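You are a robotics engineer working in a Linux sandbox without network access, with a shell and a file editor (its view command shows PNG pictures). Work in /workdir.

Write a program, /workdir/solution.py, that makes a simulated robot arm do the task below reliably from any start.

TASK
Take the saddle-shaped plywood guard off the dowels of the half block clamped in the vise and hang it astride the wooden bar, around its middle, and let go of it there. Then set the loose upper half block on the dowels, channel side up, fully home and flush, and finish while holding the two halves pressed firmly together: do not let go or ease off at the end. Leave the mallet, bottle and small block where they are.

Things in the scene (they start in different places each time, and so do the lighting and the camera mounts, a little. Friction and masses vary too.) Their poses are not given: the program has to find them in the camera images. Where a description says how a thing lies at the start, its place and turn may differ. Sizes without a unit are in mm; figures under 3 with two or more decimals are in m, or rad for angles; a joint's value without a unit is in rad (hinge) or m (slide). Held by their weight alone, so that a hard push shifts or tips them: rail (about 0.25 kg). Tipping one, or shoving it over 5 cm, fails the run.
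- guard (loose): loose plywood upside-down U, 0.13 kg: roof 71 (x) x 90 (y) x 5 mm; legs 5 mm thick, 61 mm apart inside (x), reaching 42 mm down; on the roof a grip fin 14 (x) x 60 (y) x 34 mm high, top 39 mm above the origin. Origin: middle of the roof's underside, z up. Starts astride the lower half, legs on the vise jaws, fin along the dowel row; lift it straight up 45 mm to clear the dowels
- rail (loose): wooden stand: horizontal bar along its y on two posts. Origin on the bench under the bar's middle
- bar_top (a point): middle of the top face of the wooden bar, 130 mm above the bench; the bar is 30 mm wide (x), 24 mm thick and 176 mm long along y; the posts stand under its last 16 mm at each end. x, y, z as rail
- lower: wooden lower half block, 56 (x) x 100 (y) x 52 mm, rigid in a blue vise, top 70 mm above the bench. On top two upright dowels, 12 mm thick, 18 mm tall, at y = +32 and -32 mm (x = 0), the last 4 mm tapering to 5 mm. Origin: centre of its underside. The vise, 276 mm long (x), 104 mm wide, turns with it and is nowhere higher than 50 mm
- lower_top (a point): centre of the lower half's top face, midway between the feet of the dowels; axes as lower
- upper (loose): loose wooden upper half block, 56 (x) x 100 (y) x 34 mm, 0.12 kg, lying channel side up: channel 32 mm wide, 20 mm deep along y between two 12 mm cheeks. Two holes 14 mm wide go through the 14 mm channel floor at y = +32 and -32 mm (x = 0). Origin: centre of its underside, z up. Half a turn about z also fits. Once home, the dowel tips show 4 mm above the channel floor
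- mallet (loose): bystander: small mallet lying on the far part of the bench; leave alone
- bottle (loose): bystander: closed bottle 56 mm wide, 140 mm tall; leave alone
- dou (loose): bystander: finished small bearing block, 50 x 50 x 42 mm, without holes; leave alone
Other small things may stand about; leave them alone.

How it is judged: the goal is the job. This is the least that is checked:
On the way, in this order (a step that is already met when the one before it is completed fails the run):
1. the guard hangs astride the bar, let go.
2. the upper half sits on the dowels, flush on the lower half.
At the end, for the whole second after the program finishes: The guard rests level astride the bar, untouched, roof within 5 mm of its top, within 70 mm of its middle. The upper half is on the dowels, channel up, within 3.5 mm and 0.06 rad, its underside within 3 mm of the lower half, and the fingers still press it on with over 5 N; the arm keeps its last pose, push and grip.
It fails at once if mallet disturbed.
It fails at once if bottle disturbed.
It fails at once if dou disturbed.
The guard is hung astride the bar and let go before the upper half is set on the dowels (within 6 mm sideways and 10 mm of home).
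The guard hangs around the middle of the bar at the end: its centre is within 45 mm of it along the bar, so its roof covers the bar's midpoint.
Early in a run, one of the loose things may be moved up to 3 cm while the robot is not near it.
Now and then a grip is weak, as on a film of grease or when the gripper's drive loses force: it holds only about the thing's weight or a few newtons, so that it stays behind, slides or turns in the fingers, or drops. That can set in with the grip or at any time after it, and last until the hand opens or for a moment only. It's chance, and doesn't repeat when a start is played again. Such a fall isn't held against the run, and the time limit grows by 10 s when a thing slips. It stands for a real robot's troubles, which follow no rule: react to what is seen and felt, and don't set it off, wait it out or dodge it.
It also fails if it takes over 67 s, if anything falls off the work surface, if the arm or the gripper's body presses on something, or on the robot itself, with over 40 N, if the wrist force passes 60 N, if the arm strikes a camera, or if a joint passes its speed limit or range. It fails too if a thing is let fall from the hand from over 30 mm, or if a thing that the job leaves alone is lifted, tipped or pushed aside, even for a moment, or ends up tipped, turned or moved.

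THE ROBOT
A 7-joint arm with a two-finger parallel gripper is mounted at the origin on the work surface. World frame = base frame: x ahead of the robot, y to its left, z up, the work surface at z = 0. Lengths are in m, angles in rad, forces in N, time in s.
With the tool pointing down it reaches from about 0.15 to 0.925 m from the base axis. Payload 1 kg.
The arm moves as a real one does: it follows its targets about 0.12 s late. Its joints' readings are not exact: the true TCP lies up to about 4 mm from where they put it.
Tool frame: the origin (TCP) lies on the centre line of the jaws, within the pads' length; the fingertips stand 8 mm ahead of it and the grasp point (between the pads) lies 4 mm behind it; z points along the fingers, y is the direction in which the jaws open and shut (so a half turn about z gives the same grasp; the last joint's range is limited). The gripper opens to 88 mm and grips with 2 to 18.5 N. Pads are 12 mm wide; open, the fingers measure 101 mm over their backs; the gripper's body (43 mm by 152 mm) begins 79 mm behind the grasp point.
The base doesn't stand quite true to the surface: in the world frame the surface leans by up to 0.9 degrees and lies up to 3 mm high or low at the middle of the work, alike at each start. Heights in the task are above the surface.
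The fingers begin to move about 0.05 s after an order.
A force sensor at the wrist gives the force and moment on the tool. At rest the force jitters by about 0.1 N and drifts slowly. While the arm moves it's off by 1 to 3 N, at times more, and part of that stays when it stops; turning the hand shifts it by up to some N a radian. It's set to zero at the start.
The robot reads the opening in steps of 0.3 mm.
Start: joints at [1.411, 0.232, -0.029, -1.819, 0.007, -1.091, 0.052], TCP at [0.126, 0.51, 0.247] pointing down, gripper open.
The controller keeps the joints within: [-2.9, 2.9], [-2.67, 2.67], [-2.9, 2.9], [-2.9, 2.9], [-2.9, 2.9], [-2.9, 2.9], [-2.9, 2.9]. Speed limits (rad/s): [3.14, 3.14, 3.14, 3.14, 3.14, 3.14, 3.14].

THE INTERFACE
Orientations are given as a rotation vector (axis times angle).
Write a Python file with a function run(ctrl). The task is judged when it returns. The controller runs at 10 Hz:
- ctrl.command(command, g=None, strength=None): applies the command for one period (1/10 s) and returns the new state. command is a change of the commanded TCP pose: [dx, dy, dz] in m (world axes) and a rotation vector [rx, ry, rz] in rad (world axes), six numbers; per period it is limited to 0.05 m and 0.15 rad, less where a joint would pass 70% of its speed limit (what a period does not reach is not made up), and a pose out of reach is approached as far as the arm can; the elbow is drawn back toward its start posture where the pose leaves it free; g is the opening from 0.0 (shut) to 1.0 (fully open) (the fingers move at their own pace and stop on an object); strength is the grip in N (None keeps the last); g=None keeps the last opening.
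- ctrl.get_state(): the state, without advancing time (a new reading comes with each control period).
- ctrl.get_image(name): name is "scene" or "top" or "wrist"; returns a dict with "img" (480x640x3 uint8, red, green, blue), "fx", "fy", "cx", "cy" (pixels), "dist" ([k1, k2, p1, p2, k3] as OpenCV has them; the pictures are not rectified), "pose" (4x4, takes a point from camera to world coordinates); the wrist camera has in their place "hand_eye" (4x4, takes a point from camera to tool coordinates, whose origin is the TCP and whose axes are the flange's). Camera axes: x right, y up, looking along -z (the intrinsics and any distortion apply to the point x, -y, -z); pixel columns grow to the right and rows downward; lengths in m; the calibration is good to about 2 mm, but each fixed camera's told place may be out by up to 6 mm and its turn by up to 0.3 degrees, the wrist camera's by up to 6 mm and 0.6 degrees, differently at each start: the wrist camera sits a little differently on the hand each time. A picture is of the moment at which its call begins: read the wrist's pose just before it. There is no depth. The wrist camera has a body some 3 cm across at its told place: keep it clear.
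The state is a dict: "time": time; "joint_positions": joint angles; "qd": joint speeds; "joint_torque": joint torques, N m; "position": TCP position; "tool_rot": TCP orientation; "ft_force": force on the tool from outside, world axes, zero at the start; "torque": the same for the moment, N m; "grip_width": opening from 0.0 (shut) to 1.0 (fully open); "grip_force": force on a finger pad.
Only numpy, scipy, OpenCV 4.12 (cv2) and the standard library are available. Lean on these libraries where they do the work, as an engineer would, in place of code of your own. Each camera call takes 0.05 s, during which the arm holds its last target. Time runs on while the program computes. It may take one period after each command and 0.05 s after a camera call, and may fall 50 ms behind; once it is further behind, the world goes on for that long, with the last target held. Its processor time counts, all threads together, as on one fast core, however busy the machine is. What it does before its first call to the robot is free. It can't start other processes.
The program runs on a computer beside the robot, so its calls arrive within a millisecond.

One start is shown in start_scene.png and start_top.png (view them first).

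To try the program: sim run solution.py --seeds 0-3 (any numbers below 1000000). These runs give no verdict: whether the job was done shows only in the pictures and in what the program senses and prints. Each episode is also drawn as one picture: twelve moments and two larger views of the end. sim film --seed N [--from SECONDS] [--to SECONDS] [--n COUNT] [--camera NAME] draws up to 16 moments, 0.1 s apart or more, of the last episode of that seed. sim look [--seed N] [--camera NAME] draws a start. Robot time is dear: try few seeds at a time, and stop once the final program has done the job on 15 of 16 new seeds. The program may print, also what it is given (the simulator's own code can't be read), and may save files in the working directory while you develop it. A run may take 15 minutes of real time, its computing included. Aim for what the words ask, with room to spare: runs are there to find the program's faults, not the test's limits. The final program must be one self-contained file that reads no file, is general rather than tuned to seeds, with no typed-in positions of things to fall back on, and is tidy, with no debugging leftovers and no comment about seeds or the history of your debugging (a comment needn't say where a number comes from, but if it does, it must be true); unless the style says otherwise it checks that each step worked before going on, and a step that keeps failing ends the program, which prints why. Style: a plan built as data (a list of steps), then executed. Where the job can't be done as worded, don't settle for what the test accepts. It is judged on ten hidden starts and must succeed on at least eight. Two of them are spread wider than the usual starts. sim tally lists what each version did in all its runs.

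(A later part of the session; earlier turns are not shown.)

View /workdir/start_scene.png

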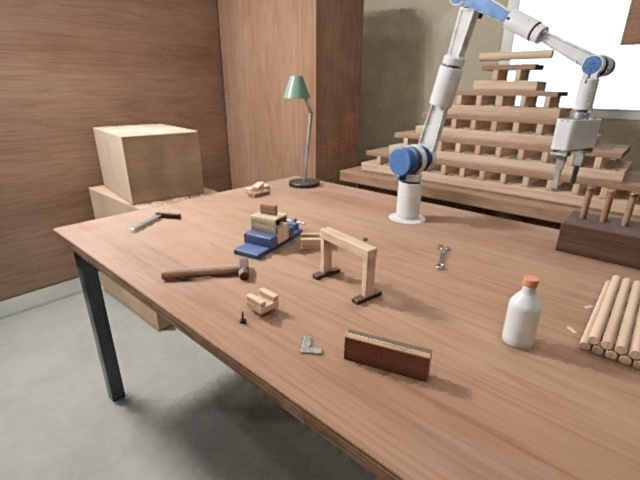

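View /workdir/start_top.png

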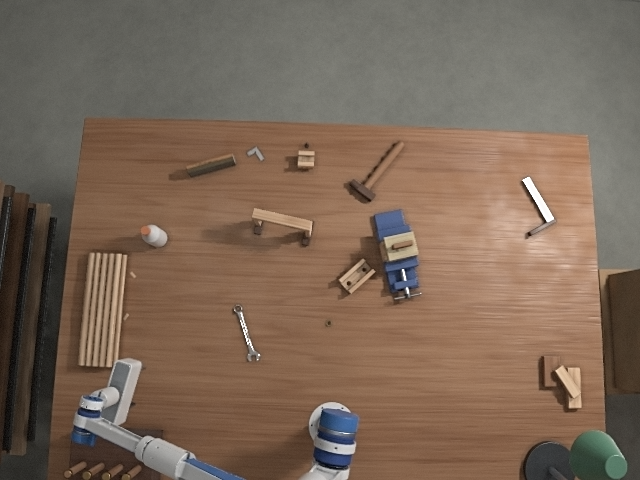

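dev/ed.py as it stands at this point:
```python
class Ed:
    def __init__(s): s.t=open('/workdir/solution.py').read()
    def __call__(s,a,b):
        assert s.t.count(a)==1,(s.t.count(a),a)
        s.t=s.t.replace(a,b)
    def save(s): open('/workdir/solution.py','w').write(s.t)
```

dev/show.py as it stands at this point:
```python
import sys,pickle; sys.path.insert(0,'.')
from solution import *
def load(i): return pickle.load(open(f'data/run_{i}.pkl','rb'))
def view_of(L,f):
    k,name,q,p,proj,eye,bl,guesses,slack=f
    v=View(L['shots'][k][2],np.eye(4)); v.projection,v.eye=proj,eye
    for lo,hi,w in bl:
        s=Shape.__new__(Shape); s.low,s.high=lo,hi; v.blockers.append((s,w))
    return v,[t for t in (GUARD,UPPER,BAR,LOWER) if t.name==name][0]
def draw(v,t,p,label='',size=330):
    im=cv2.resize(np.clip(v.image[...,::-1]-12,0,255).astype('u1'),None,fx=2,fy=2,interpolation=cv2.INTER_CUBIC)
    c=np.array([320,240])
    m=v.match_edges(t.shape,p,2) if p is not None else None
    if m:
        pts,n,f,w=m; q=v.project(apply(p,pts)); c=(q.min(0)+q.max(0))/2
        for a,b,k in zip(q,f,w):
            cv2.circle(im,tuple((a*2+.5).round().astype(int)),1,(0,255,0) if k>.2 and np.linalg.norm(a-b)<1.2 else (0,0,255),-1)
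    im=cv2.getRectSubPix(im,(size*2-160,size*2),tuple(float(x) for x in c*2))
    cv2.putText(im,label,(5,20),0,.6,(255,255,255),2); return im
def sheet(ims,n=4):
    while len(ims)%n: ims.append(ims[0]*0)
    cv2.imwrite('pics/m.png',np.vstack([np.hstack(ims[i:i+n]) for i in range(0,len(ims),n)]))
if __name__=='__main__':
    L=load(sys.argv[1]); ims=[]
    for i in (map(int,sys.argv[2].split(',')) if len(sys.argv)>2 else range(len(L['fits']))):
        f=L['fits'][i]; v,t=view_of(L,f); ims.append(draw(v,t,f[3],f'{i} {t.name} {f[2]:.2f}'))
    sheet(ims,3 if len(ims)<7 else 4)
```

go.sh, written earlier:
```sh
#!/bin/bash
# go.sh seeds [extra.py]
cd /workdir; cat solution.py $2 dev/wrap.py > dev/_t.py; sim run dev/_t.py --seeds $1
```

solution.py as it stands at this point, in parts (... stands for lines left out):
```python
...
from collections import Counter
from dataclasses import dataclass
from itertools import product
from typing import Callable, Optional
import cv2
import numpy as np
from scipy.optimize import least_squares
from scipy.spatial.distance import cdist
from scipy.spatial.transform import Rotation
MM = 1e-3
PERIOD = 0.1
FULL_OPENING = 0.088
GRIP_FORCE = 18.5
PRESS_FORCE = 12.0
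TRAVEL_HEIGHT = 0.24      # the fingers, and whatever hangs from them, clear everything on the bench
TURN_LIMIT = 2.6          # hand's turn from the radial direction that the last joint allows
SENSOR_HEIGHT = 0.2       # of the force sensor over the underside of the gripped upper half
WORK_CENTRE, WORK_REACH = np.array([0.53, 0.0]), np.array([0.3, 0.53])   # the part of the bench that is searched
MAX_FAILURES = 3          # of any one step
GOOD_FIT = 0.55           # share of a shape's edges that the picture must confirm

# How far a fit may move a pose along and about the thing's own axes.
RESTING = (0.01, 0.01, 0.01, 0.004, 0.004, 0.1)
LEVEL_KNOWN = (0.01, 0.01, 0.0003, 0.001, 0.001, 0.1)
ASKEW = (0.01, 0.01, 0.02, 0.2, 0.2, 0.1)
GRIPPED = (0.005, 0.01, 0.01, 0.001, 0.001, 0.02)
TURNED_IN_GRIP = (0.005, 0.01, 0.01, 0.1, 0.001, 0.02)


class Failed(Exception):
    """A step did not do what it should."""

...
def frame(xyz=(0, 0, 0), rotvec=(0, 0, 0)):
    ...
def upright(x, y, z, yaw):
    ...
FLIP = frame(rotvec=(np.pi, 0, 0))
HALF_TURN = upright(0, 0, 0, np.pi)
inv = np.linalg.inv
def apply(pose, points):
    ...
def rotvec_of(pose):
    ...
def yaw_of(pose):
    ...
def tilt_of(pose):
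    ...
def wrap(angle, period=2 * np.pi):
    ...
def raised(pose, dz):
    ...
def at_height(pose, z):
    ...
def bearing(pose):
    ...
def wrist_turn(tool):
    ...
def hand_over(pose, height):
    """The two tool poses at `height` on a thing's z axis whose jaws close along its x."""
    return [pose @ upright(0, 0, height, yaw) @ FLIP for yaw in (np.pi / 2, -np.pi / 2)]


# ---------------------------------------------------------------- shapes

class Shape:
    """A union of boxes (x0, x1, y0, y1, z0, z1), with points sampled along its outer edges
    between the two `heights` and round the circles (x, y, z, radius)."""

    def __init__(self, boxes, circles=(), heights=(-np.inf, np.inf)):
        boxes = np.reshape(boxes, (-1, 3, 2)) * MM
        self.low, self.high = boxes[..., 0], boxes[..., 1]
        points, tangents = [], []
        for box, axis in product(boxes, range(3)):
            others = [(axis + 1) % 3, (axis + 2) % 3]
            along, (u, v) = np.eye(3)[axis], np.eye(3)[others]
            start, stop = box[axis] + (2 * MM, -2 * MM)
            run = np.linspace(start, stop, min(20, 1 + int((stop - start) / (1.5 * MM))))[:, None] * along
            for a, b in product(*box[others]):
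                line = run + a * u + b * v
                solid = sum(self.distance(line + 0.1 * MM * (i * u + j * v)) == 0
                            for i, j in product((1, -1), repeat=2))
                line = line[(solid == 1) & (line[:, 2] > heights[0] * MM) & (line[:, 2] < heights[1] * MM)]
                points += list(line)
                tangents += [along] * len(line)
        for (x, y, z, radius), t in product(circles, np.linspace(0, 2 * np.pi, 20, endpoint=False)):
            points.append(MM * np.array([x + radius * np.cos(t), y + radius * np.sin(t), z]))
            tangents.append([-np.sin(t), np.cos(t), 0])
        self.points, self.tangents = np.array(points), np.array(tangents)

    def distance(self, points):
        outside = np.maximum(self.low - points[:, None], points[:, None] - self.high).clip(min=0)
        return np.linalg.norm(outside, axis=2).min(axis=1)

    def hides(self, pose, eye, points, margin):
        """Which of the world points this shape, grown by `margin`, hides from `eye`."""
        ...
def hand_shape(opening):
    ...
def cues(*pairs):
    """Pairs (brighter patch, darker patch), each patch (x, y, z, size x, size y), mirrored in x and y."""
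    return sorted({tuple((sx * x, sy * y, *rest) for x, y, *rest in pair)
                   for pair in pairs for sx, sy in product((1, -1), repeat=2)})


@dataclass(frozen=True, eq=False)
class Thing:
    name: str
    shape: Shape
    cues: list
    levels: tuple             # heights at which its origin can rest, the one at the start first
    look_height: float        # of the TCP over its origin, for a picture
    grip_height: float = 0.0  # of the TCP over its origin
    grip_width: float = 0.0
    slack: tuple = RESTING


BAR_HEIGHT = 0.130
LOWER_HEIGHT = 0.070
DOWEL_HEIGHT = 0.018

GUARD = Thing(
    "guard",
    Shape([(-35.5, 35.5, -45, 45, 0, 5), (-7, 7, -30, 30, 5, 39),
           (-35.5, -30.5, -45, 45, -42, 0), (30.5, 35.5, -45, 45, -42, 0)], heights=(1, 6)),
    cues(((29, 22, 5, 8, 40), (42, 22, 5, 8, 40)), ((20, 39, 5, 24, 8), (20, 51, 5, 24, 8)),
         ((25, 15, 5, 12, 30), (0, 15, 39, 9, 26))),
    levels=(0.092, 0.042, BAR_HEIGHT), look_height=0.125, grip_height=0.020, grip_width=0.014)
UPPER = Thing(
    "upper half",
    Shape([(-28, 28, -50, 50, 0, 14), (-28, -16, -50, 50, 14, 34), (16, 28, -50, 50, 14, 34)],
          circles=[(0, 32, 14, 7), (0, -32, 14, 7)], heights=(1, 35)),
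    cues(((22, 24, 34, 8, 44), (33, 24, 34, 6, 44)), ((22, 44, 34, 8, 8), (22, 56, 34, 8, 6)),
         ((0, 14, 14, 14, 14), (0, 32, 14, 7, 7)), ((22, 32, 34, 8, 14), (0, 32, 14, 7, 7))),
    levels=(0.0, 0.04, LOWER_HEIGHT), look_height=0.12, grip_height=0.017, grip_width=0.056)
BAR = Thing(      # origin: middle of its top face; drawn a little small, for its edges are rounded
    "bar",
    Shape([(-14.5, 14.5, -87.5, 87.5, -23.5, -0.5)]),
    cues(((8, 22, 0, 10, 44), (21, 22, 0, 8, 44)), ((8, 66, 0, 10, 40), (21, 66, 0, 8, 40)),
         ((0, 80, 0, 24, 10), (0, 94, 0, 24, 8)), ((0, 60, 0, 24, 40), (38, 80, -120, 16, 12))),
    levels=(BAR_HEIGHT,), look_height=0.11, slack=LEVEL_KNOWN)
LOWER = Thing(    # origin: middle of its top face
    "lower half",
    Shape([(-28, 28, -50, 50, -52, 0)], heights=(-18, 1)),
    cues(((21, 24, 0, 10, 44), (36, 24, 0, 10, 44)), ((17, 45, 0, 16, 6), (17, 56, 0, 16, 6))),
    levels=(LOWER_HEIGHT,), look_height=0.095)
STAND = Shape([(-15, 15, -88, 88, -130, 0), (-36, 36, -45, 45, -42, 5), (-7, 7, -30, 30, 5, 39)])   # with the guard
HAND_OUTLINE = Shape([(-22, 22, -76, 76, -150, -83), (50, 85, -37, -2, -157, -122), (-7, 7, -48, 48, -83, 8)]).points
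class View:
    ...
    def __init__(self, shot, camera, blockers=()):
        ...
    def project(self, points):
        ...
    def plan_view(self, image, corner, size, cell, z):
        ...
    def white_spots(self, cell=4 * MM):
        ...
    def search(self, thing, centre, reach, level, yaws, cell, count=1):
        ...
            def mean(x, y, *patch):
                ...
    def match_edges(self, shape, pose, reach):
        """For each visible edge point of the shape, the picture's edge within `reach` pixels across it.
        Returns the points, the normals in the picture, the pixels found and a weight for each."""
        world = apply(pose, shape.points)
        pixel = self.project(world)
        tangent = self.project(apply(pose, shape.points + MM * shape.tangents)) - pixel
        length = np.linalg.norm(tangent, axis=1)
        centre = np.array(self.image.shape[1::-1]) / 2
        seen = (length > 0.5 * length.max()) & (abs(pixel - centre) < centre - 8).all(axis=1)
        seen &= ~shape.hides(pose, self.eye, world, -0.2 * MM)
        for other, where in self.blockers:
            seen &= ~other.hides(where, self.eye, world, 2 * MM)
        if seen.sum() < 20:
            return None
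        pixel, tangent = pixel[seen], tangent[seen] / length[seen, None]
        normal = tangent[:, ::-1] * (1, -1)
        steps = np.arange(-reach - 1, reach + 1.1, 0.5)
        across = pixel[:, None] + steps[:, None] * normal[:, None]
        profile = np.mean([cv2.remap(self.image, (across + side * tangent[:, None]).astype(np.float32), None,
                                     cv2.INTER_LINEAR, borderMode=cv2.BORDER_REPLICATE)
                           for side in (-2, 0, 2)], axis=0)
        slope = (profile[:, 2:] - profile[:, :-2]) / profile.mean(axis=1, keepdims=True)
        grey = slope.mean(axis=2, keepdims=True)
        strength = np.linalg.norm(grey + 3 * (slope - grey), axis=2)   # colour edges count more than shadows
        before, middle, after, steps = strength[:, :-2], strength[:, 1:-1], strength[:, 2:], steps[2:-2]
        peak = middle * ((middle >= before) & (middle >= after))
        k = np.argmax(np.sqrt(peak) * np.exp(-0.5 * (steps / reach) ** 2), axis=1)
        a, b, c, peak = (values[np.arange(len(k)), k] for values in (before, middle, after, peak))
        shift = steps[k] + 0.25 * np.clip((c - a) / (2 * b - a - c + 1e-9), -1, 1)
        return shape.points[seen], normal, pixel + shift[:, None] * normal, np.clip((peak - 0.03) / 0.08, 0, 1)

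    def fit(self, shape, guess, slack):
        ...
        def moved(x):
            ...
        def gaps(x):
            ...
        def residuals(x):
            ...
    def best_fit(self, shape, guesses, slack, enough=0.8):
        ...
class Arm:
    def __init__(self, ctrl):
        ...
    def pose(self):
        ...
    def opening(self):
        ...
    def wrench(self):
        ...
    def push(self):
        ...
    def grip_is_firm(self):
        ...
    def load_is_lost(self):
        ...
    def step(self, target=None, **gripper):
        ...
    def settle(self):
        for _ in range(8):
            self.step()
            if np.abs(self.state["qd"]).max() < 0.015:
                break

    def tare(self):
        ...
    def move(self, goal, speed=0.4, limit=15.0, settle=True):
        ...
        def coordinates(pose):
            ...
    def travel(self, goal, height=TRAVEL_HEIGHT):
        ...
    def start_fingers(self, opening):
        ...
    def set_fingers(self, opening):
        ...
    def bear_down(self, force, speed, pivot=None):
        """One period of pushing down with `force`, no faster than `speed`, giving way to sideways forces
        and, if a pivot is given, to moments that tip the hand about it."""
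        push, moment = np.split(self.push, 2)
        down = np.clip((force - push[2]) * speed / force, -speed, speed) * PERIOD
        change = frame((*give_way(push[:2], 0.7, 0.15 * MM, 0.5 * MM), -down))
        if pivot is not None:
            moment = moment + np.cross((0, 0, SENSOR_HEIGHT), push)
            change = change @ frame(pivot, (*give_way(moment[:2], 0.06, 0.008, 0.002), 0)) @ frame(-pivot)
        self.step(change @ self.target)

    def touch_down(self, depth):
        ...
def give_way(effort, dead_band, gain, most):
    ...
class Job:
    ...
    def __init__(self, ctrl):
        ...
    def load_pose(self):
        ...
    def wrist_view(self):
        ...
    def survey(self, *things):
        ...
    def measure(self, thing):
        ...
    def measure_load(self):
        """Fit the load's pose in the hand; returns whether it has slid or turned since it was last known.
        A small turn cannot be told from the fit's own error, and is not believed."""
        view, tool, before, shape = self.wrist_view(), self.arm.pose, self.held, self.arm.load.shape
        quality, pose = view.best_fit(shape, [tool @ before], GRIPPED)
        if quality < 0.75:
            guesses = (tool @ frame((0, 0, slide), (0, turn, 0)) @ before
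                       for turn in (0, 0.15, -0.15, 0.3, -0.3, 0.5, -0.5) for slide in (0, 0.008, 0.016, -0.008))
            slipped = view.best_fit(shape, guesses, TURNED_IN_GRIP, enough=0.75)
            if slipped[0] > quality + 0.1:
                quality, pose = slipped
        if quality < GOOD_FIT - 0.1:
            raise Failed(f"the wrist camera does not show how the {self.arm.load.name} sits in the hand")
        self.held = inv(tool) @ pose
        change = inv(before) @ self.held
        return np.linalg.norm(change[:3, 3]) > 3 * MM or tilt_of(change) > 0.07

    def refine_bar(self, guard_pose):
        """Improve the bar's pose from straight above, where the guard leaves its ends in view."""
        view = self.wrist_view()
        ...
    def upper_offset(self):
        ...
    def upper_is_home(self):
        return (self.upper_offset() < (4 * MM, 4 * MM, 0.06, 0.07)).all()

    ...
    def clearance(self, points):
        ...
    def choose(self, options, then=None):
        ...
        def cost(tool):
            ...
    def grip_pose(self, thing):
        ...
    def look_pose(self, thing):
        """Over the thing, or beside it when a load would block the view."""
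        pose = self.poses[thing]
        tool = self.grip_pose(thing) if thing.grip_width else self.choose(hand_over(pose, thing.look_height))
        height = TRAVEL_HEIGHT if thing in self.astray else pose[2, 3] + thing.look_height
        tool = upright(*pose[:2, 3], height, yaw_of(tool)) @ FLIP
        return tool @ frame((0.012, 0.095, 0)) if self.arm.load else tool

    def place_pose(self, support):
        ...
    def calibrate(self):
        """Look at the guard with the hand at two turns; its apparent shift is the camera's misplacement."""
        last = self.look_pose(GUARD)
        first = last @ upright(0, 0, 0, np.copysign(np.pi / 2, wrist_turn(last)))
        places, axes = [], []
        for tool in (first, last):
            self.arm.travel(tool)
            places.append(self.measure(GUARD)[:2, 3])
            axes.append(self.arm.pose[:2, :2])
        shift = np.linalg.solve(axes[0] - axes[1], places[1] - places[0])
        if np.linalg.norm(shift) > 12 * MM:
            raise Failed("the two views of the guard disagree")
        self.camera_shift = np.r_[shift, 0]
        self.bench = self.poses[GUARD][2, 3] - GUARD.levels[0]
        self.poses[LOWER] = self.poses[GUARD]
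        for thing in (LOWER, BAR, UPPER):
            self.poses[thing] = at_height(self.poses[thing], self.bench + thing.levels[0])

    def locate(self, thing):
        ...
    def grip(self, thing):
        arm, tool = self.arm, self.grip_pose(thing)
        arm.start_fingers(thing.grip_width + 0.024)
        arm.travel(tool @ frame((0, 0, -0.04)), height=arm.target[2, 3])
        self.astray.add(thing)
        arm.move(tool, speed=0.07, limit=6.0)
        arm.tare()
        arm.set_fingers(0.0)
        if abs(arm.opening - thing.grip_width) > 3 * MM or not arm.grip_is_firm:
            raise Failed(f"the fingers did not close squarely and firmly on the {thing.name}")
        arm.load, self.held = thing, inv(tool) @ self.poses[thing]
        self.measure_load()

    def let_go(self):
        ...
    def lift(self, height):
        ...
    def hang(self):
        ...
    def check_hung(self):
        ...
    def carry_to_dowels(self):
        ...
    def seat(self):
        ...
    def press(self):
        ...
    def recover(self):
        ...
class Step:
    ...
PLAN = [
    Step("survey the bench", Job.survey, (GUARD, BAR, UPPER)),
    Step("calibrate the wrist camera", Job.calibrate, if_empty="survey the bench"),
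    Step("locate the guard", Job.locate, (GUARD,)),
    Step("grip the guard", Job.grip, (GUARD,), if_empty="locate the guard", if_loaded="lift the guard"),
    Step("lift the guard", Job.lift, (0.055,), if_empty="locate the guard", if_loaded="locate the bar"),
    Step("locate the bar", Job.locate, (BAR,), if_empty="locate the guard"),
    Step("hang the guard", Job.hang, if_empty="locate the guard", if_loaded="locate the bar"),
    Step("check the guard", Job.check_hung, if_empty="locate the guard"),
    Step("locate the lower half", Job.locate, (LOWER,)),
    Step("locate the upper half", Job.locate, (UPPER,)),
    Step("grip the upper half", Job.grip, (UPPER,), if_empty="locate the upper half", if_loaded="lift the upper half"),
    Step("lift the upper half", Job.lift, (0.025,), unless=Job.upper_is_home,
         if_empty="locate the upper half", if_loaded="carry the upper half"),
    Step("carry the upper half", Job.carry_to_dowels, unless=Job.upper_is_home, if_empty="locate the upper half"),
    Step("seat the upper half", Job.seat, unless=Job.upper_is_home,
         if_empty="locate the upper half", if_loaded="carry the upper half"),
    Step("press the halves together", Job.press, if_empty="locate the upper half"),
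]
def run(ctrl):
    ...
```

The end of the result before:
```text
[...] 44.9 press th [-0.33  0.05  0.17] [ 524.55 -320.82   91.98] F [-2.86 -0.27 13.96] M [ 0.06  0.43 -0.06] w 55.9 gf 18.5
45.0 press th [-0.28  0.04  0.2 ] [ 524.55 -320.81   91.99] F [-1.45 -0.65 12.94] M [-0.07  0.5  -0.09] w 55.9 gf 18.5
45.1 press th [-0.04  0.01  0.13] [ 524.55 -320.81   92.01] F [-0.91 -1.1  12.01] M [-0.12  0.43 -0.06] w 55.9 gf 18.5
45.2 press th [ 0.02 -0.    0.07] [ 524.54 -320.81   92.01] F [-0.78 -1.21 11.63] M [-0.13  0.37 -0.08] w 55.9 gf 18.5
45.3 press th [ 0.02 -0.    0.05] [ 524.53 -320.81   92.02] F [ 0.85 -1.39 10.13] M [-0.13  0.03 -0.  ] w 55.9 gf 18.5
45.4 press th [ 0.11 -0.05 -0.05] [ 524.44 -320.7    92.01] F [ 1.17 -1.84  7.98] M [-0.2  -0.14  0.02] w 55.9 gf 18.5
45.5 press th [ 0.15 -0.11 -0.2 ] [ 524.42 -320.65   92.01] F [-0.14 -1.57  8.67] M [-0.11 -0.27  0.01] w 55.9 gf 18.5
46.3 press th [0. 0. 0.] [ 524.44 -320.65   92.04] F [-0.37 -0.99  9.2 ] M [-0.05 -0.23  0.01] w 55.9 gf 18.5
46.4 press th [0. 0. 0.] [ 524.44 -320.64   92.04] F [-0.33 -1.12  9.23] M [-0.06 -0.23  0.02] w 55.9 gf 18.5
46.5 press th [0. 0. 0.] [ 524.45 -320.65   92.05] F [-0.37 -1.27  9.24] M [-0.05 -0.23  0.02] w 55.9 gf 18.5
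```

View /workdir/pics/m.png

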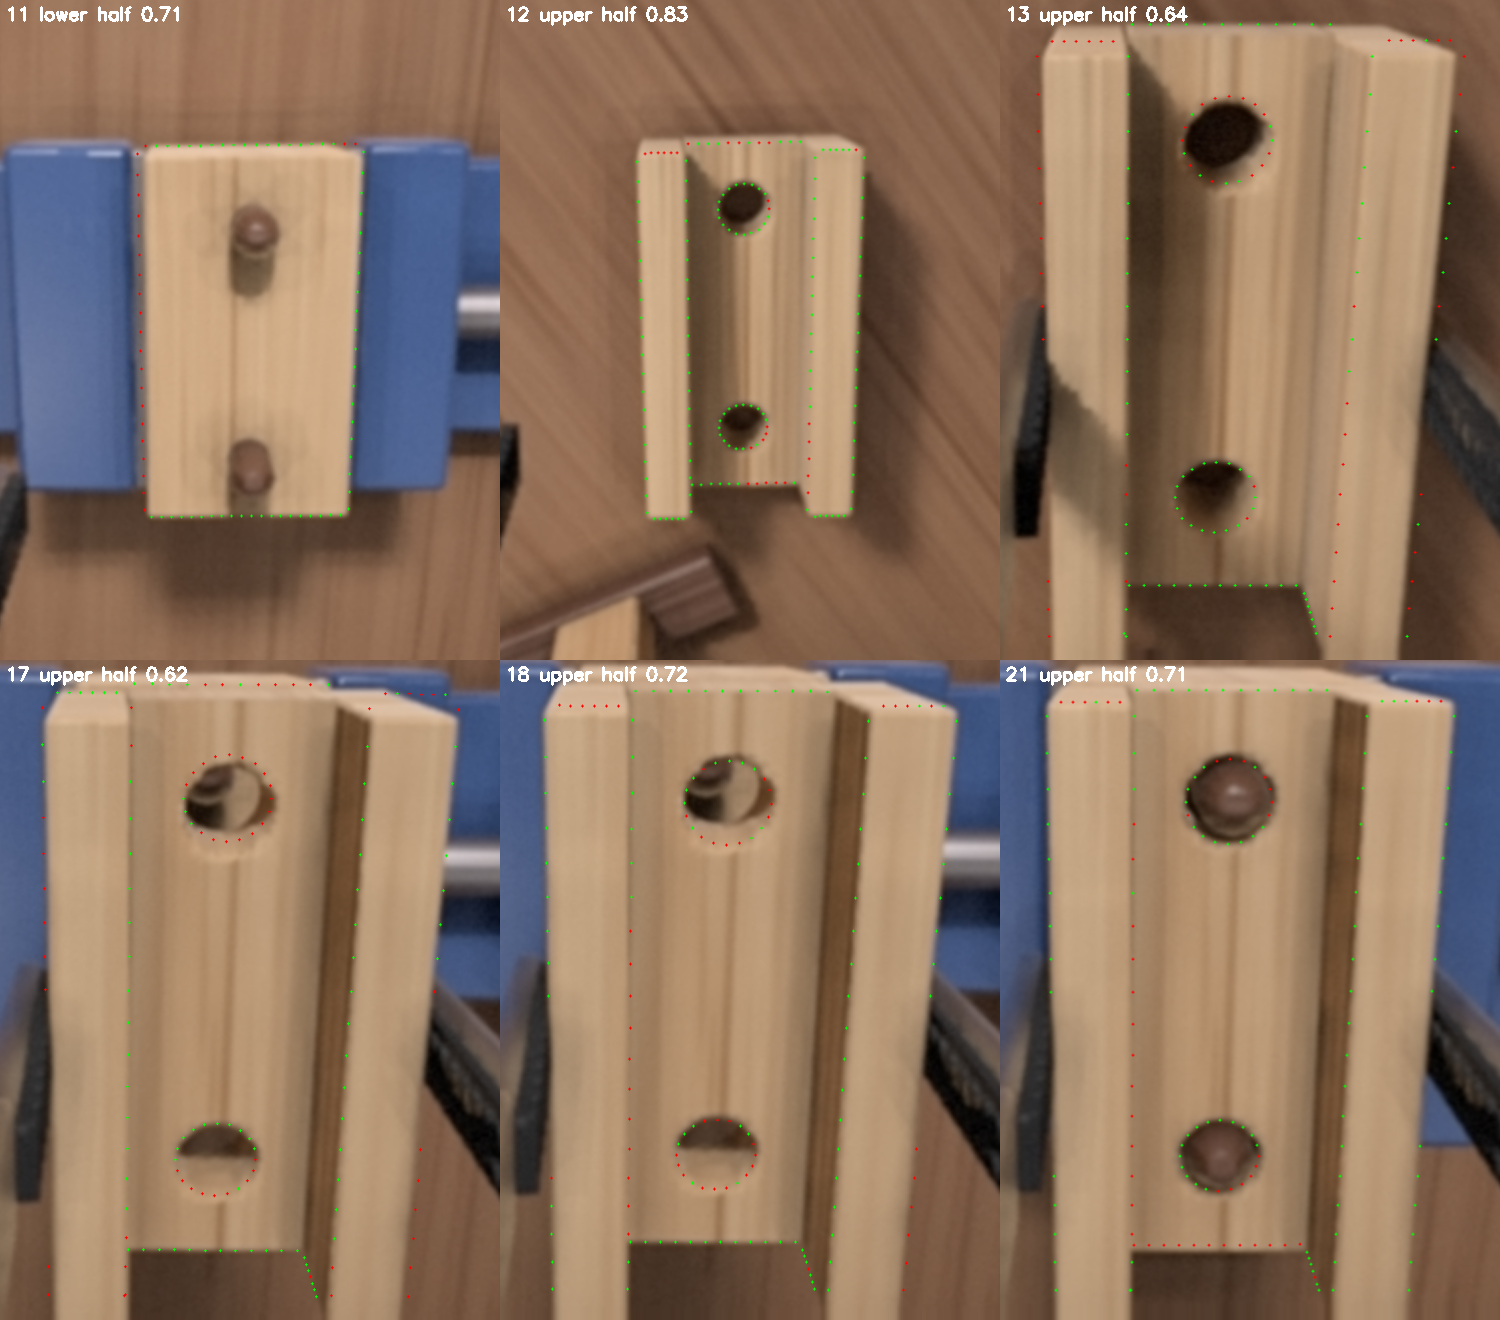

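```bash
cd /workdir; python3 - <<'E'
import sys; sys.path.insert(0,'dev')
from ed import Ed
rep=Ed()
a=rep.t.index("        points, tangents = [], []"); b=rep.t.index("    def distance(self, points)")
rep.t=rep.t[:a]+'''        samples = []    # point, direction of the edge, normals of its two faces
        for box, axis in product(boxes, range(3)):
            others = [(axis + 1) % 3, (axis + 2) % 3]
            along, (u, v) = np.eye(3)[axis], np.eye(3)[others]
            start, stop = box[axis] + (2 * MM, -2 * MM)
            run = np.linspace(start, stop, min(20, 1 + int((stop - start) / (1.5 * MM))))[:, None] * along
            for (a, sign_u), (b, sign_v) in product(*(zip(ends, (-1, 1)) for ends in box[others])):
                line = run + a * u + b * v
                solid = sum(self.distance(line + 0.1 * MM * (i * u + j * v)) == 0
                            for i, j in product((1, -1), repeat=2))
                line = line[(solid == 1) & (line[:, 2] > heights[0] * MM) & (line[:, 2] < heights[1] * MM)]
                samples += [(point, along, sign_u * u, sign_v * v) for point in line]
        for (*centre, radius), t in product(holes, np.linspace(0, 2 * np.pi, 20, endpoint=False)):
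            out, up = np.array([np.cos(t), np.sin(t), 0]), np.array([0, 0, 1])
            samples.append(((centre + radius * out) * MM, np.cross(up, out), up, -out))
        self.points, self.tangents, *self.normals = np.swapaxes(samples, 0, 1)

'''+rep.t[b:]
rep("and round the circles (x, y, z, radius).","and round the rims of upright holes (x, y, z, radius).")
rep("boxes, circles=(),","boxes, holes=(),")
rep("circles=[(0, 32","holes=[(0, 32")
rep("heights=(1, 35)),","heights=(-1, 35)),")
rep("""        for other, where in self.blockers:
""","""        if reach > 3:    # a crease between two lit faces may not show, and would catch on the outline beside it
            sight = apply(inv(pose), self.eye) - shape.points
            seen &= (np.sum(sight * shape.normals, axis=2) < 0).any(axis=0)
        for other, where in self.blockers:
""")
rep("look_height=0.095)","look_height=0.095, slack=LEVEL_KNOWN)")
rep("""        return tool @ frame((0.012, 0.095, 0)) if self.arm.load else tool
""","""        return tool @ frame((0.012, 0.095, 0) if self.arm.load else CAMERA_OVERHEAD)
""")
rep('''"""Over the thing, or beside it when a load would block the view."""''','''"""With the camera over the thing, so that none of its sides shows, or beside it if a load is in the way."""''')
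rep("""MAX_FAILURES = 3 ""","""CAMERA_OVERHEAD = (-0.042, 0.02, 0)   # shift of the hand that brings its camera over what was under the TCP
MAX_FAILURES = 3 """)
rep("""        first = last @ upright(0, 0, 0, np.copysign(np.pi / 2, wrist_turn(last)))
""","""        centre = frame(self.poses[GUARD][:3, 3])
        first = centre @ upright(0, 0, 0, -np.copysign(np.pi / 2, wrist_turn(last))) @ inv(centre) @ last
""")
rep("            self.arm.travel(tool)\n            places","            self.arm.travel(tool, tool[2, 3])\n            places")
rep("give_way(moment[:2], 0.06, 0.008, 0.002)","give_way(moment[:2], 0.06, 0.0035, 0.0015)")
rep("""        for _ in range(8):
            self.step()
            if np.abs(self.state["qd"]).max() < 0.015:""","""        for _ in range(5):
            self.step()
            if np.abs(self.state["qd"]).max() < 0.025:""")
rep("arm.travel(tool @ frame((0, 0, -0.04)), height=arm.target[2, 3])","""if abs(wrist_turn(tool) - wrist_turn(arm.target)) > 0.3:
            arm.travel(at_height(tool, TRAVEL_HEIGHT))
        arm.move(tool @ frame((0, 0, -0.045)), settle=False)""")
rep.save()
E
cat > dev/t5.py <<'E'
import sys; sys.path.insert(0,'dev')
from show import *
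np.set_printoptions(precision=1,suppress=True)
for r in sys.argv[1:]:
  L=load(r); last=None; h=None
  for i,f in enumerate(L['fits']):
    if f[1]!='upper half' or f[0]==last or f[8][0]>.006: continue
    last=f[0]; v,t=view_of(L,f); tool=v.blockers[0][1]; v.blockers=[(hand_shape(.056),tool)]
    g=f[7][0] if h is None else tool@h
    q,p=v.fit(t.shape,g,GRIPPED); h=inv(tool)@p
    q2,p2=v.fit(t.shape,g,TURNED_IN_GRIP); h2=inv(tool)@p2
    print(r,i,'guess',(inv(tool)@g)[:3,3]*1e3,round(q,2),h[:3,3]*1e3,np.degrees([wrap(yaw_of(h),np.pi)]),'|',round(q2,2),h2[:3,3]*1e3,np.degrees(h2[:2,2]))
E
python3 dev/t5.py 02ba64 83059e 27efcf 761912
```

```text
02ba64 13 guess [ 0.  0. 17.] 0.77 [ 0.9  0.5 16.7] [89.7] | 0.78 [ 0.8  0.6 17.2] [ 1.1 -0. ]
02ba64 15 guess [ 0.9  0.5 16.7] 0.73 [ 1.   0.5 16.9] [89.6] | 0.79 [ 0.8  0.6 17.2] [ 1.2 -0. ]
02ba64 17 guess [ 1.   0.5 16.9] 0.65 [ 0.7  0.8 17.8] [89.9] | 0.6 [ 3.6  0.1 14.5] [ 3. -0.]
02ba64 19 guess [ 0.7  0.8 17.8] 0.64 [ 0.9  0.6 17.1] [89.6] | 0.6 [ 2.7  0.2 14.8] [ 2.9 -0. ]
02ba64 21 guess [ 0.9  0.6 17.1] 0.49 [ 3.5  0.1 10.2] [89.8] | 0.64 [ 2.9  0.1 13.7] [ 5.5 -0. ]
83059e 14 guess [-0. -0. 17.] 0.63 [-0.9  0.6 18.9] [89.9] | 0.68 [-0.1  0.4 18.4] [ 0.9 -0. ]
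83059e 16 guess [-0.9  0.6 18.9] 0.58 [-0.9  0.6 19.1] [89.8] | 0.65 [-0.2  0.6 18.7] [ 1.1 -0. ]
83059e 18 guess [-0.9  0.6 19.1] 0.81 [ 0.7  0.6 17.5] [-90.] | 0.84 [ 0.5  0.6 17.8] [0.9 0. ]
83059e 19 guess [ 0.7  0.6 17.5] 0.8 [ 1.1  0.6 17. ] [-89.9] | 0.84 [ 0.6  0.6 17.7] [0.8 0. ]
83059e 20 guess [ 1.1  0.6 17. ] 0.72 [ 1.3  0.6 16. ] [90.] | 0.73 [ 0.4  0.6 17.6] [1.1 0. ]
27efcf 14 guess [-0.  0. 17.] 0.82 [-0.2 -0.3 17.6] [90.] | 0.84 [-0.  -0.3 17.4] [-0.1  0. ]
27efcf 15 guess [-0.2 -0.3 17.6] 0.8 [ 0.1 -0.3 17.3] [90.] | 0.8 [ 0.4 -0.3 16.6] [-0.6  0. ]
27efcf 16 guess [ 0.1 -0.3 17.3] 0.87 [-0.1 -0.2 17.8] [89.9] | 0.87 [ 0.1 -0.3 17.4] [-0.4  0. ]
27efcf 17 guess [-0.1 -0.2 17.8] 0.74 [ 0.  -0.1 18. ] [89.8] | 0.54 [-1.8  0.3 19.4] [-1.8  0. ]
27efcf 18 guess [ 0.  -0.1 18. ] 0.73 [ 0.2 -0.3 17.4] [89.8] | 0.74 [ 0.5 -0.4 17. ] [-0.8  0. ]
761912 10 guess [-0. -0. 17.] 0.66 [-2.2  1.6 19.7] [89.7] | 0.79 [-0.7  1.3 18.8] [1.2 0. ]
761912 11 guess [-2.2  1.6 19.7] 0.64 [-2.2  1.6 19.7] [89.7] | 0.75 [-0.6  1.3 18.7] [1.4 0. ]
761912 12 guess [-2.2  1.6 19.7] 0.69 [-0.5  1.3 18.9] [89.8] | 0.8 [-0.5  1.4 18.7] [1.3 0. ]
761912 13 guess [-0.5  1.3 18.9] 0.54 [-2.4  1.7 20.5] [89.6] | 0.72 [-2.4  1.7 19.6] [2.8 0. ]
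```

```bash
cd /workdir; cat > dev/t6.py <<'E'
import sys; sys.path.insert(0,'dev')
from show import *
np.set_printoptions(precision=1,suppress=True,linewidth=200)
V=[]
for r in '02ba64 83059e 27efcf 761912'.split():
  L=load(r); last=None; h=None; vs=[]
  for i,f in enumerate(L['fits']):
    if f[1]!='upper half' or f[0]==last or f[8][0]>.006: continue
    last=f[0]; v,t=view_of(L,f); tool=v.blockers[0][1]; v.blockers=[(hand_shape(.056),tool)]
    if h is None: h=inv(tool)@f[7][0]
    vs.append((v,tool,h))
  V.append(vs)
for c in (0,.3,.6):
 for lo in (-1,1):
  for ps in (.001,.02):
    S=Shape([(-28+c, 28-c, -50+c, 50-c, 0, 14), (-28+c, -16-c, -50+c, 50-c, 14, 34-c), (16+c, 28-c, -50+c, 50-c, 14, 34-c)],holes=[(0, 32, 14, 7), (0, -32, 14, 7)], heights=(lo, 35))
    Q=[];out=[]
    for vs in V:
        H=[]
        for v,tool,h in vs:
            q,p=v.fit(S,tool@h,(0.002,0.002,0.002,ps,0.001,0.02)); Q.append(q); g=inv(tool)@p; H.append(np.r_[g[[0,2],3]*1e3,np.degrees(g[0,2])])
        H=np.array(H[:-1]); out.append(f'{H.mean(0)}+-{np.ptp(H,axis=0)}')
    print(c,lo,ps,round(np.mean(Q),2),round(np.min(Q),2),*out)
E
python3 dev/t6.py
```

```text
0 -1 0.001 0.71 0.49 [ 0.9 17.1  0. ]+-[0.2 1.1 0. ] [-0.  18.1  0. ]+-[2. 2. 0.] [-0.  17.6 -0. ]+-[0.2 0.7 0. ] [-0.9 18.5  0. ]+-[2.2 2.4 0. ]
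0 -1 0.02 0.75 0.57 [ 1.3 16.5  1.6]+-[1.9 2.5 1.5] [ 0.3 18.   0.8]+-[0.7 0.7 0.1] [ 0.2 17.2 -0.4]+-[0.4 0.8 0.6] [-0.6 18.6  1.1]+-[0.3 0.3 0.1]
0 1 0.001 0.75 0.59 [ 0.8 17.2  0. ]+-[0.1 1.  0. ] [ 1.1 16.6  0. ]+-[0.3 0.3 0. ] [-0.  17.7 -0. ]+-[0.3 0.6 0. ] [-0.1 17.6  0. ]+-[0.8 2.  0. ]
0 1 0.02 0.76 0.65 [ 0.6 17.3  1.2]+-[0.2 0.2 0.8] [ 0.3 18.   0.8]+-[0.5 0.7 0.1] [ 0.5 16.7 -0.7]+-[0.6 1.4 0.5] [-0.5 18.5  1.1]+-[0.2 0.2 0.3]
0.3 -1 0.001 0.76 0.55 [ 1.2 16.5  0. ]+-[0.1 0.6 0. ] [ 0.4 17.2  0. ]+-[1.8 1.6 0. ] [ 0.3 17.  -0. ]+-[0.5 0.4 0. ] [-0.6 18.   0. ]+-[1.7 0.9 0. ]
0.3 -1 0.02 0.81 0.6 [ 1.5 15.8  1.3]+-[2.  2.  2.5] [ 0.8 17.   0.6]+-[1.  1.4 0.9] [ 0.3 17.  -0.3]+-[0.4 0.5 0.6] [-0.1 17.6  1. ]+-[0.1 0.2 0. ]
0.3 1 0.001 0.81 0.61 [ 1.2 16.6  0. ]+-[0.2 0.6 0. ] [ 1.4 16.   0. ]+-[0.5 0.8 0. ] [ 0.2 17.1 -0. ]+-[0.6 0.4 0. ] [-0.2 17.8  0. ]+-[0.3 0.3 0. ]
0.3 1 0.02 0.84 0.75 [ 1.  16.5  0.7]+-[0.1 0.4 0.3] [ 1.  16.7  0.5]+-[0.3 1.2 0.9] [ 0.2 17.1 -0.2]+-[0.4 0.3 0.6] [-0.1 17.6  0.9]+-[0.1 0.3 0.1]
0.6 -1 0.001 0.68 0.51 [ 1.8 14.9  0. ]+-[0.3 0.6 0. ] [ 1.1 15.9  0. ]+-[1.9 2.3 0. ] [-0.1 17.2 -0. ]+-[1.9 2.4 0. ] [ 0.5 16.2  0. ]+-[0.2 0.4 0. ]
0.6 -1 0.02 0.71 0.58 [ 2.1 14.6  1.1]+-[1.9 2.  2.6] [ 0.8 16.2  0.4]+-[1.9 2.7 2.4] [-0.3 17.3  0.1]+-[2.4 2.6 1.6] [ 0.4 16.3  0.4]+-[0.2 0.2 0.5]
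0.6 1 0.001 0.72 0.6 [ 1.6 14.9  0. ]+-[0.2 0.6 0. ] [ 1.7 15.3  0. ]+-[0.6 0.8 0. ] [ 0.5 16.3 -0. ]+-[0.9 1.4 0. ] [ 0.5 16.1  0. ]+-[0.5 0.6 0. ]
0.6 1 0.02 0.74 0.63 [ 1.3 15.4  0.9]+-[0.3 0.7 0.6] [ 1.6 15.4  0.2]+-[0.8 0.9 0.3] [ 0.8 15.9 -0.5]+-[0.8 0.1 1. ] [ 0.4 16.3  0.4]+-[0.5 0.5 0.4]
```

```bash
cd /workdir; python3 - <<'E'
import sys; sys.path.insert(0,'dev')
from ed import Ed
rep=Ed()
rep("""UPPER = Thing(
    "upper half",
    Shape([(-28, 28, -50, 50, 0, 14), (-28, -16, -50, 50, 14, 34), (16, 28, -50, 50, 14, 34)],""","""UPPER = Thing(    # drawn a little small, for its edges are chamfered
    "upper half",
    Shape([(-27.7, 27.7, -49.7, 49.7, 0, 14),
           (-27.7, -16.3, -49.7, 49.7, 14, 33.7), (16.3, 27.7, -49.7, 49.7, 14, 33.7)],""")
rep("heights=(-1, 35)","heights=(1, 35)")
rep("GRIPPED = (0.005, 0.01, 0.01, 0.001, 0.001, 0.02)","GRIPPED = (0.002, 0.002, 0.002, 0.02, 0.001, 0.02)")
rep("""        self.held = inv(tool) @ pose
        change = inv(before) @ self.held
        return np.linalg.norm(change[:3, 3]) > 3 * MM or tilt_of(change) > 0.07
""","""        self.held = inv(tool) @ pose
        change = inv(before) @ self.held
        turned = tilt_of(change) > 0.06
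        if not turned:
            self.held[:3, :3] = before[:3, :3]
        return turned or np.linalg.norm(change[:3, 3]) > 3.5 * MM
""")
rep("if quality < 0.75:\n            guesses","if quality < 0.7:\n            guesses")
rep("(4 * MM, 4 * MM, 0.06, 0.07)","(4 * MM, 5 * MM, 0.06, 0.08)")
rep.save()
E
dev/go.sh 3-6 | grep -v held
```

```text
seed 3: ran (39.38 s, 1.23 s of it while the program computed)
  peaks (forces smoothed over 0.04 s; joint_speed as a share of its limit): {'wrist_N': 10.7, 'joint_speed': 0.48}
  printed:
      0.0 survey the bench
      0.0 calibrate the wrist camera
          fit guard q=1.00 [ 524.5 -319.    98. ] [ 1.9  0.  -0. ]
          fit guard q=1.00 [ 525.1 -319.1   97.8] [ 1.9  0.  -0. ]
      7.1 locate the guard
          fit guard q=1.00 [ 524.7 -319.4   97.8] [ 1.8  0.  -0. ]
      7.1 grip the guard
          fit guard q=0.95 [ 524.7 -320.1   97. ] [ 1.8  0.  -0.6]
     10.0 lift the guard
          fit guard q=0.97 [ 525.5 -320.5  152.4] [ 1.9 -0.  -0.6]
     11.4 locate the bar
          fit bar q=0.96 [582.3 181.7 135.8] [-12.3  -0.    0. ]
     15.2 hang the guard
          fit guard q=0.93 [506.1 182.1 224.5] [-15.   -0.1  -0.4]
          fit guard q=0.92 [582.1 181.2 210.5] [-12.4  -0.   -0.3]
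          fit bar q=0.91 [582.2 183.  135.8] [-12.1  -0.    0. ]
     19.4 check the guard
          fit guard q=0.96 [582.8 183.7 134.5] [-12.   -0.   -0.1]
          fit bar q=1.00 [583.3 182.6 135.6] [-12.3   0.    0. ]
     20.3 locate the lower half
          fit lower half q=0.93 [ 524.2 -321.5   75.6] [ 2.5 -0.   0. ]
     23.4 locate the upper half
          fit upper half q=0.77 [472.9  48.6   7.3] [-36.3   0.   -0. ]
     26.5 grip the upper half
          fit upper half q=0.86 [472.9  48.2   6.4] [-36.4  -0.4  -0.5]
     29.0 lift the upper half
          fit upper half q=0.87 [473.1  48.3  31.2] [-36.4  -0.5  -0.6]
     29.7 carry the upper half
          fit upper half q=0.76 [ 523.9 -321.2  112.2] [ 2.3  0.  -0.8]
     32.5 seat the upper half
          fit upper half q=0.81 [ 524.3 -321.8   75.7] [ 2.6  0.  -0.5]
     35.3 press the halves together
          fit upper half q=0.80 [ 525.  -322.1   76. ] [ 2.5 -0.  -1.2]
    Done: the guard hangs on the bar and the halves are pressed together.
    id 02ba64 shift [0.3 0.3 0. ] minq {'guard': 0.92, 'bar': 0.91, 'lower half': 0.93, 'upper half': 0.76} maxq7 2.48
    end 37.1s hold 11.1..11.6 side [-0.3  0.2] cop [-13.6  10.2] offset [1.  0.4 0.  0.2] hand tilt [-0.1  0.2] guard on bar [-0.7  1.  -1. ]
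seed 4: ran (31.43 s, 1.53 s of it while the program computed)
  peaks (forces smoothed over 0.04 s; joint_speed as a share of its limit): {'wrist_N': 7.53, 'joint_speed': 0.41}
  printed:
      0.0 survey the bench
      0.0 calibrate the wrist camera
          fit guard q=1.00 [673.8   5.6  89.4] [-13.6   0.   -0. ]
          fit guard q=1.00 [672.4   5.7  89. ] [-13.6  -0.   -0. ]
      6.1 locate the guard
          fit guard q=1.00 [673.    5.1  89.2] [-13.5   0.   -0. ]
      6.7 grip the guard
          fit guard q=0.86 [673.8   8.5  88. ] [-13.5  -0.1  -0.4]
      9.1 lift the guard
          fit guard q=0.66 [674.2   8.6 142.2] [-13.5  -0.1  -0.4]
          fit guard q=0.97 [673.3   4.7 142.3] [-13.5  -0.    0. ]
    Could not lift the guard: the grip on the guard is weak.
     13.5 locate the guard
          fit guard q=1.00 [674.5   8.8  89.4] [-13.2   0.   -0. ]
          fit guard q=1.00 [674.6   8.8  89.3] [-13.1   0.    0. ]
     15.2 grip the guard
          fit guard q=0.74 [675.6  12.2  88. ] [-13.1  -0.1  -0.3]
     17.7 lift the guard
          fit guard q=0.67 [675.8  12.2 142.1] [-13.1  -0.1  -0.2]
          fit guard q=0.85 [676.6  15.7 142.1] [-13.1  -0.1  -0.3]
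    Could not lift the guard: the grip on the guard is weak.
     22.4 locate the guard
          fit guard q=1.00 [673.7   5.   89.1] [-13.3   0.   -0. ]
          fit guard q=1.00 [673.9   4.9  89. ] [-13.3   0.   -0. ]
     24.0 grip the guard
          fit guard q=0.86 [674.8   8.4  87.9] [-13.4  -0.1  -0.4]
     26.6 lift the guard
          fit guard q=0.66 [675.1   8.5 142. ] [-13.3  -0.2  -0.5]
          fit guard q=0.95 [674.2   4.6 142.2] [-13.2  -0.   -0. ]
    Could not lift the guard: the grip on the guard is weak.
    Giving up: this step has failed 3 times.
    id f6b851 shift [-0.6  0.8  0. ] minq {'guard': 0.66, 'bar': 0.0, 'lower half': 0.0, 'upper half': 0.0} maxq7 1.34
seed 5: ran (50.98 s, 3.42 s of it while the program computed)
  peaks (forces smoothed over 0.04 s; joint_speed as a share of its limit): {'wrist_N': 12.25, 'joint_speed': 0.46}
  printed:
      0.0 survey the bench
      0.0 calibrate the wrist camera
          fit guard q=1.00 [420.1 262.1  95.1] [-8.4  0.  -0. ]
          fit guard q=0.88 [418.6 267.9  95.2] [-8.4 -0.   0. ]
      4.8 locate the guard
          fit guard q=0.89 [416.4 264.1  95.4] [-8.5 -0.   0. ]
      4.8 grip the guard
          fit guard q=0.80 [416.1 267.9  93.8] [-8.5 -0.   0.1]
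      7.4 lift the guard
          fit guard q=0.68 [415.9 268.  148.3] [-8.5  0.1  0.4]
          fit guard q=0.78 [416.4 271.3 148. ] [-8.4 -0.1 -0.5]
      8.6 locate the bar
          fit bar q=0.54 [529.1 -76.9 133.4] [-18.   0.   0.]
    Could not locate the bar: the wrist camera does not show the bar the right way up.
     16.2 locate the bar
          fit bar q=0.71 [530.9 -77.2 133.2] [-16.8   0.   -0. ]
     21.1 hang the guard
          fit guard q=0.66 [622.6 -88.1 220.9] [-15.1  -0.   -0.2]
          fit guard q=0.76 [621.8 -92.3 224.1] [-14.4   1.9   7.2]
          fit guard q=0.61 [531.2 -77.1 207.9] [-16.7   0.1   0.3]
          fit guard q=0.88 [530.1 -80.8 207.9] [-16.7   0.1   0.4]
          fit bar q=0.86 [528.5 -78.3 133.2] [-17.5   0.   -0. ]
     26.5 check the guard
          fit guard q=0.89 [529.1 -77.7 130. ] [-17.5   0.    0. ]
          fit bar q=0.58 [529.4 -78.5 133.2] [-17.1   0.   -0. ]
     27.4 locate the lower half
          fit lower half q=0.85 [414.7 261.2  72.8] [-8.1 -0.  -0. ]
     30.0 locate the upper half
          fit upper half q=0.85 [ 490.1 -339.5    1.7] [-9.9  0.   0. ]
     34.3 grip the upper half
          fit upper half q=0.66 [ 489.1 -339.9    0.7] [-9.9  0.1  0.4]
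          fit upper half q=0.64 [ 489.4 -340.5   -0.4] [-10.3   0.3   1.3]
     36.6 lift the upper half
          fit upper half q=0.67 [ 489.4 -340.3   25.6] [-10.    0.1   0.6]
          fit upper half q=0.72 [ 489.5 -340.8   24.7] [-10.3   0.2   1.2]
     37.8 carry the upper half
          fit upper half q=0.67 [414.2 260.9 109.5] [-8.1  0.1  0.2]
          fit upper half q=0.71 [414.1 260.9 109.6] [-8.1  0.1  0.2]
     43.4 seat the upper half
          fit upper half q=0.65 [415.  261.6  71.9] [-8.  -0.  -0.3]
          fit upper half q=0.66 [415.  261.6  71.9] [-8.  -0.  -0.3]
     46.9 press the halves together
          fit upper half q=0.72 [414.9 261.4  72. ] [-8.1  0.2 -0. ]
    Done: the guard hangs on the bar and the halves are pressed together.
    id fa45df shift [-3.9 -1.7  0. ] minq {'guard': 0.61, 'bar': 0.54, 'lower half': 0.85, 'upper half': 0.64} maxq7 2.12
    end 48.7s hold 11.3..11.6 side [-1.2 -0.5] cop [-18.3  -0.6] offset [ 0.3 -0.8  0.   0.3] hand tilt [ 0.2 -0.2] guard on bar [-0.5  0.7 -3.2]
seed 6: ran (38.03 s, 1.18 s of it while the program computed)
  peaks (forces smoothed over 0.04 s; joint_speed as a share of its limit): {'wrist_N': 9.74, 'joint_speed': 0.42}
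  printed:
      0.0 survey the bench
      0.0 calibrate the wrist camera
          fit guard q=1.00 [552.1 364.9  99.6] [-5.3  0.   0. ]
          fit guard q=1.00 [554.1 364.9 100.1] [-5.3  0.  -0. ]
      5.3 locate the guard
          fit guard q=1.00 [553.1 365.9 100.1] [-5.3  0.  -0. ]
      5.3 grip the guard
          fit guard q=0.98 [553.  366.1  99. ] [-5.2  0.   0.2]
      7.8 lift the guard
          fit guard q=0.98 [553.6 366.1 153.1] [-5. -0. -0.]
      8.8 locate the bar
          fit bar q=0.62 [451.   50.2 137.8] [-6.2  0.  -0. ]
     11.3 hang the guard
          fit guard q=1.00 [564.1  49.2 226.1] [-7.6  0.1  0.6]
          fit guard q=0.98 [451.6  50.5 213.7] [-5.9 -0.   0.2]
          fit bar q=0.80 [451.9  48.7 137.8] [-6.4  0.  -0. ]
     15.5 check the guard
          fit guard q=0.96 [452.  49. 138.] [-6.2  0.  -0. ]
          fit bar q=0.80 [453.   48.9 137.4] [-6.6 -0.  -0. ]
     16.4 locate the lower half
          fit lower half q=0.90 [552.8 363.9  77.9] [-4.2 -0.  -0. ]
     18.6 locate the upper half
          fit upper half q=0.93 [ 651.  -165.4    6. ] [43.4  0.1 -0.1]
     23.0 grip the upper half
          fit upper half q=0.89 [ 650.8 -165.4    5.8] [43.3  0.7 -0.6]
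     25.9 lift the upper half
          fit upper half q=0.73 [ 651.3 -165.7   31.3] [43.1  1.2 -1.2]
     26.5 carry the upper half
          fit upper half q=0.91 [553.  363.3 114.6] [175.9   0.    0.2]
     30.5 seat the upper half
          fit upper half q=0.88 [553.1 364.1  78. ] [175.7   0.    0.4]
     33.5 press the halves together
          fit upper half q=0.88 [553.2 364.2  77.8] [175.7   0.3   0.2]
    Done: the guard hangs on the bar and the halves are pressed together.
    id 88058b shift [ 1. -1.  0.] minq {'guard': 0.96, 'bar': 0.62, 'lower half': 0.9, 'upper half': 0.73} maxq7 1.32
    end 35.7s hold 10.6..10.9 side [-0.9 -0.4] cop [-27.    1.3] offset [ 0.5 -0.2  0.   0.7] hand tilt [ 0.3 -0.6] guard on bar [-1.  -0.   0.6]
seed 3 drawn, picture: /workdir/pics/film_25_3.png
seed 4 drawn, picture: /workdir/pics/film_25_4.png
seed 5 drawn, picture: /workdir/pics/film_25_5.png
seed 6 drawn, picture: /workdir/pics/film_25_6.png
4 run
```

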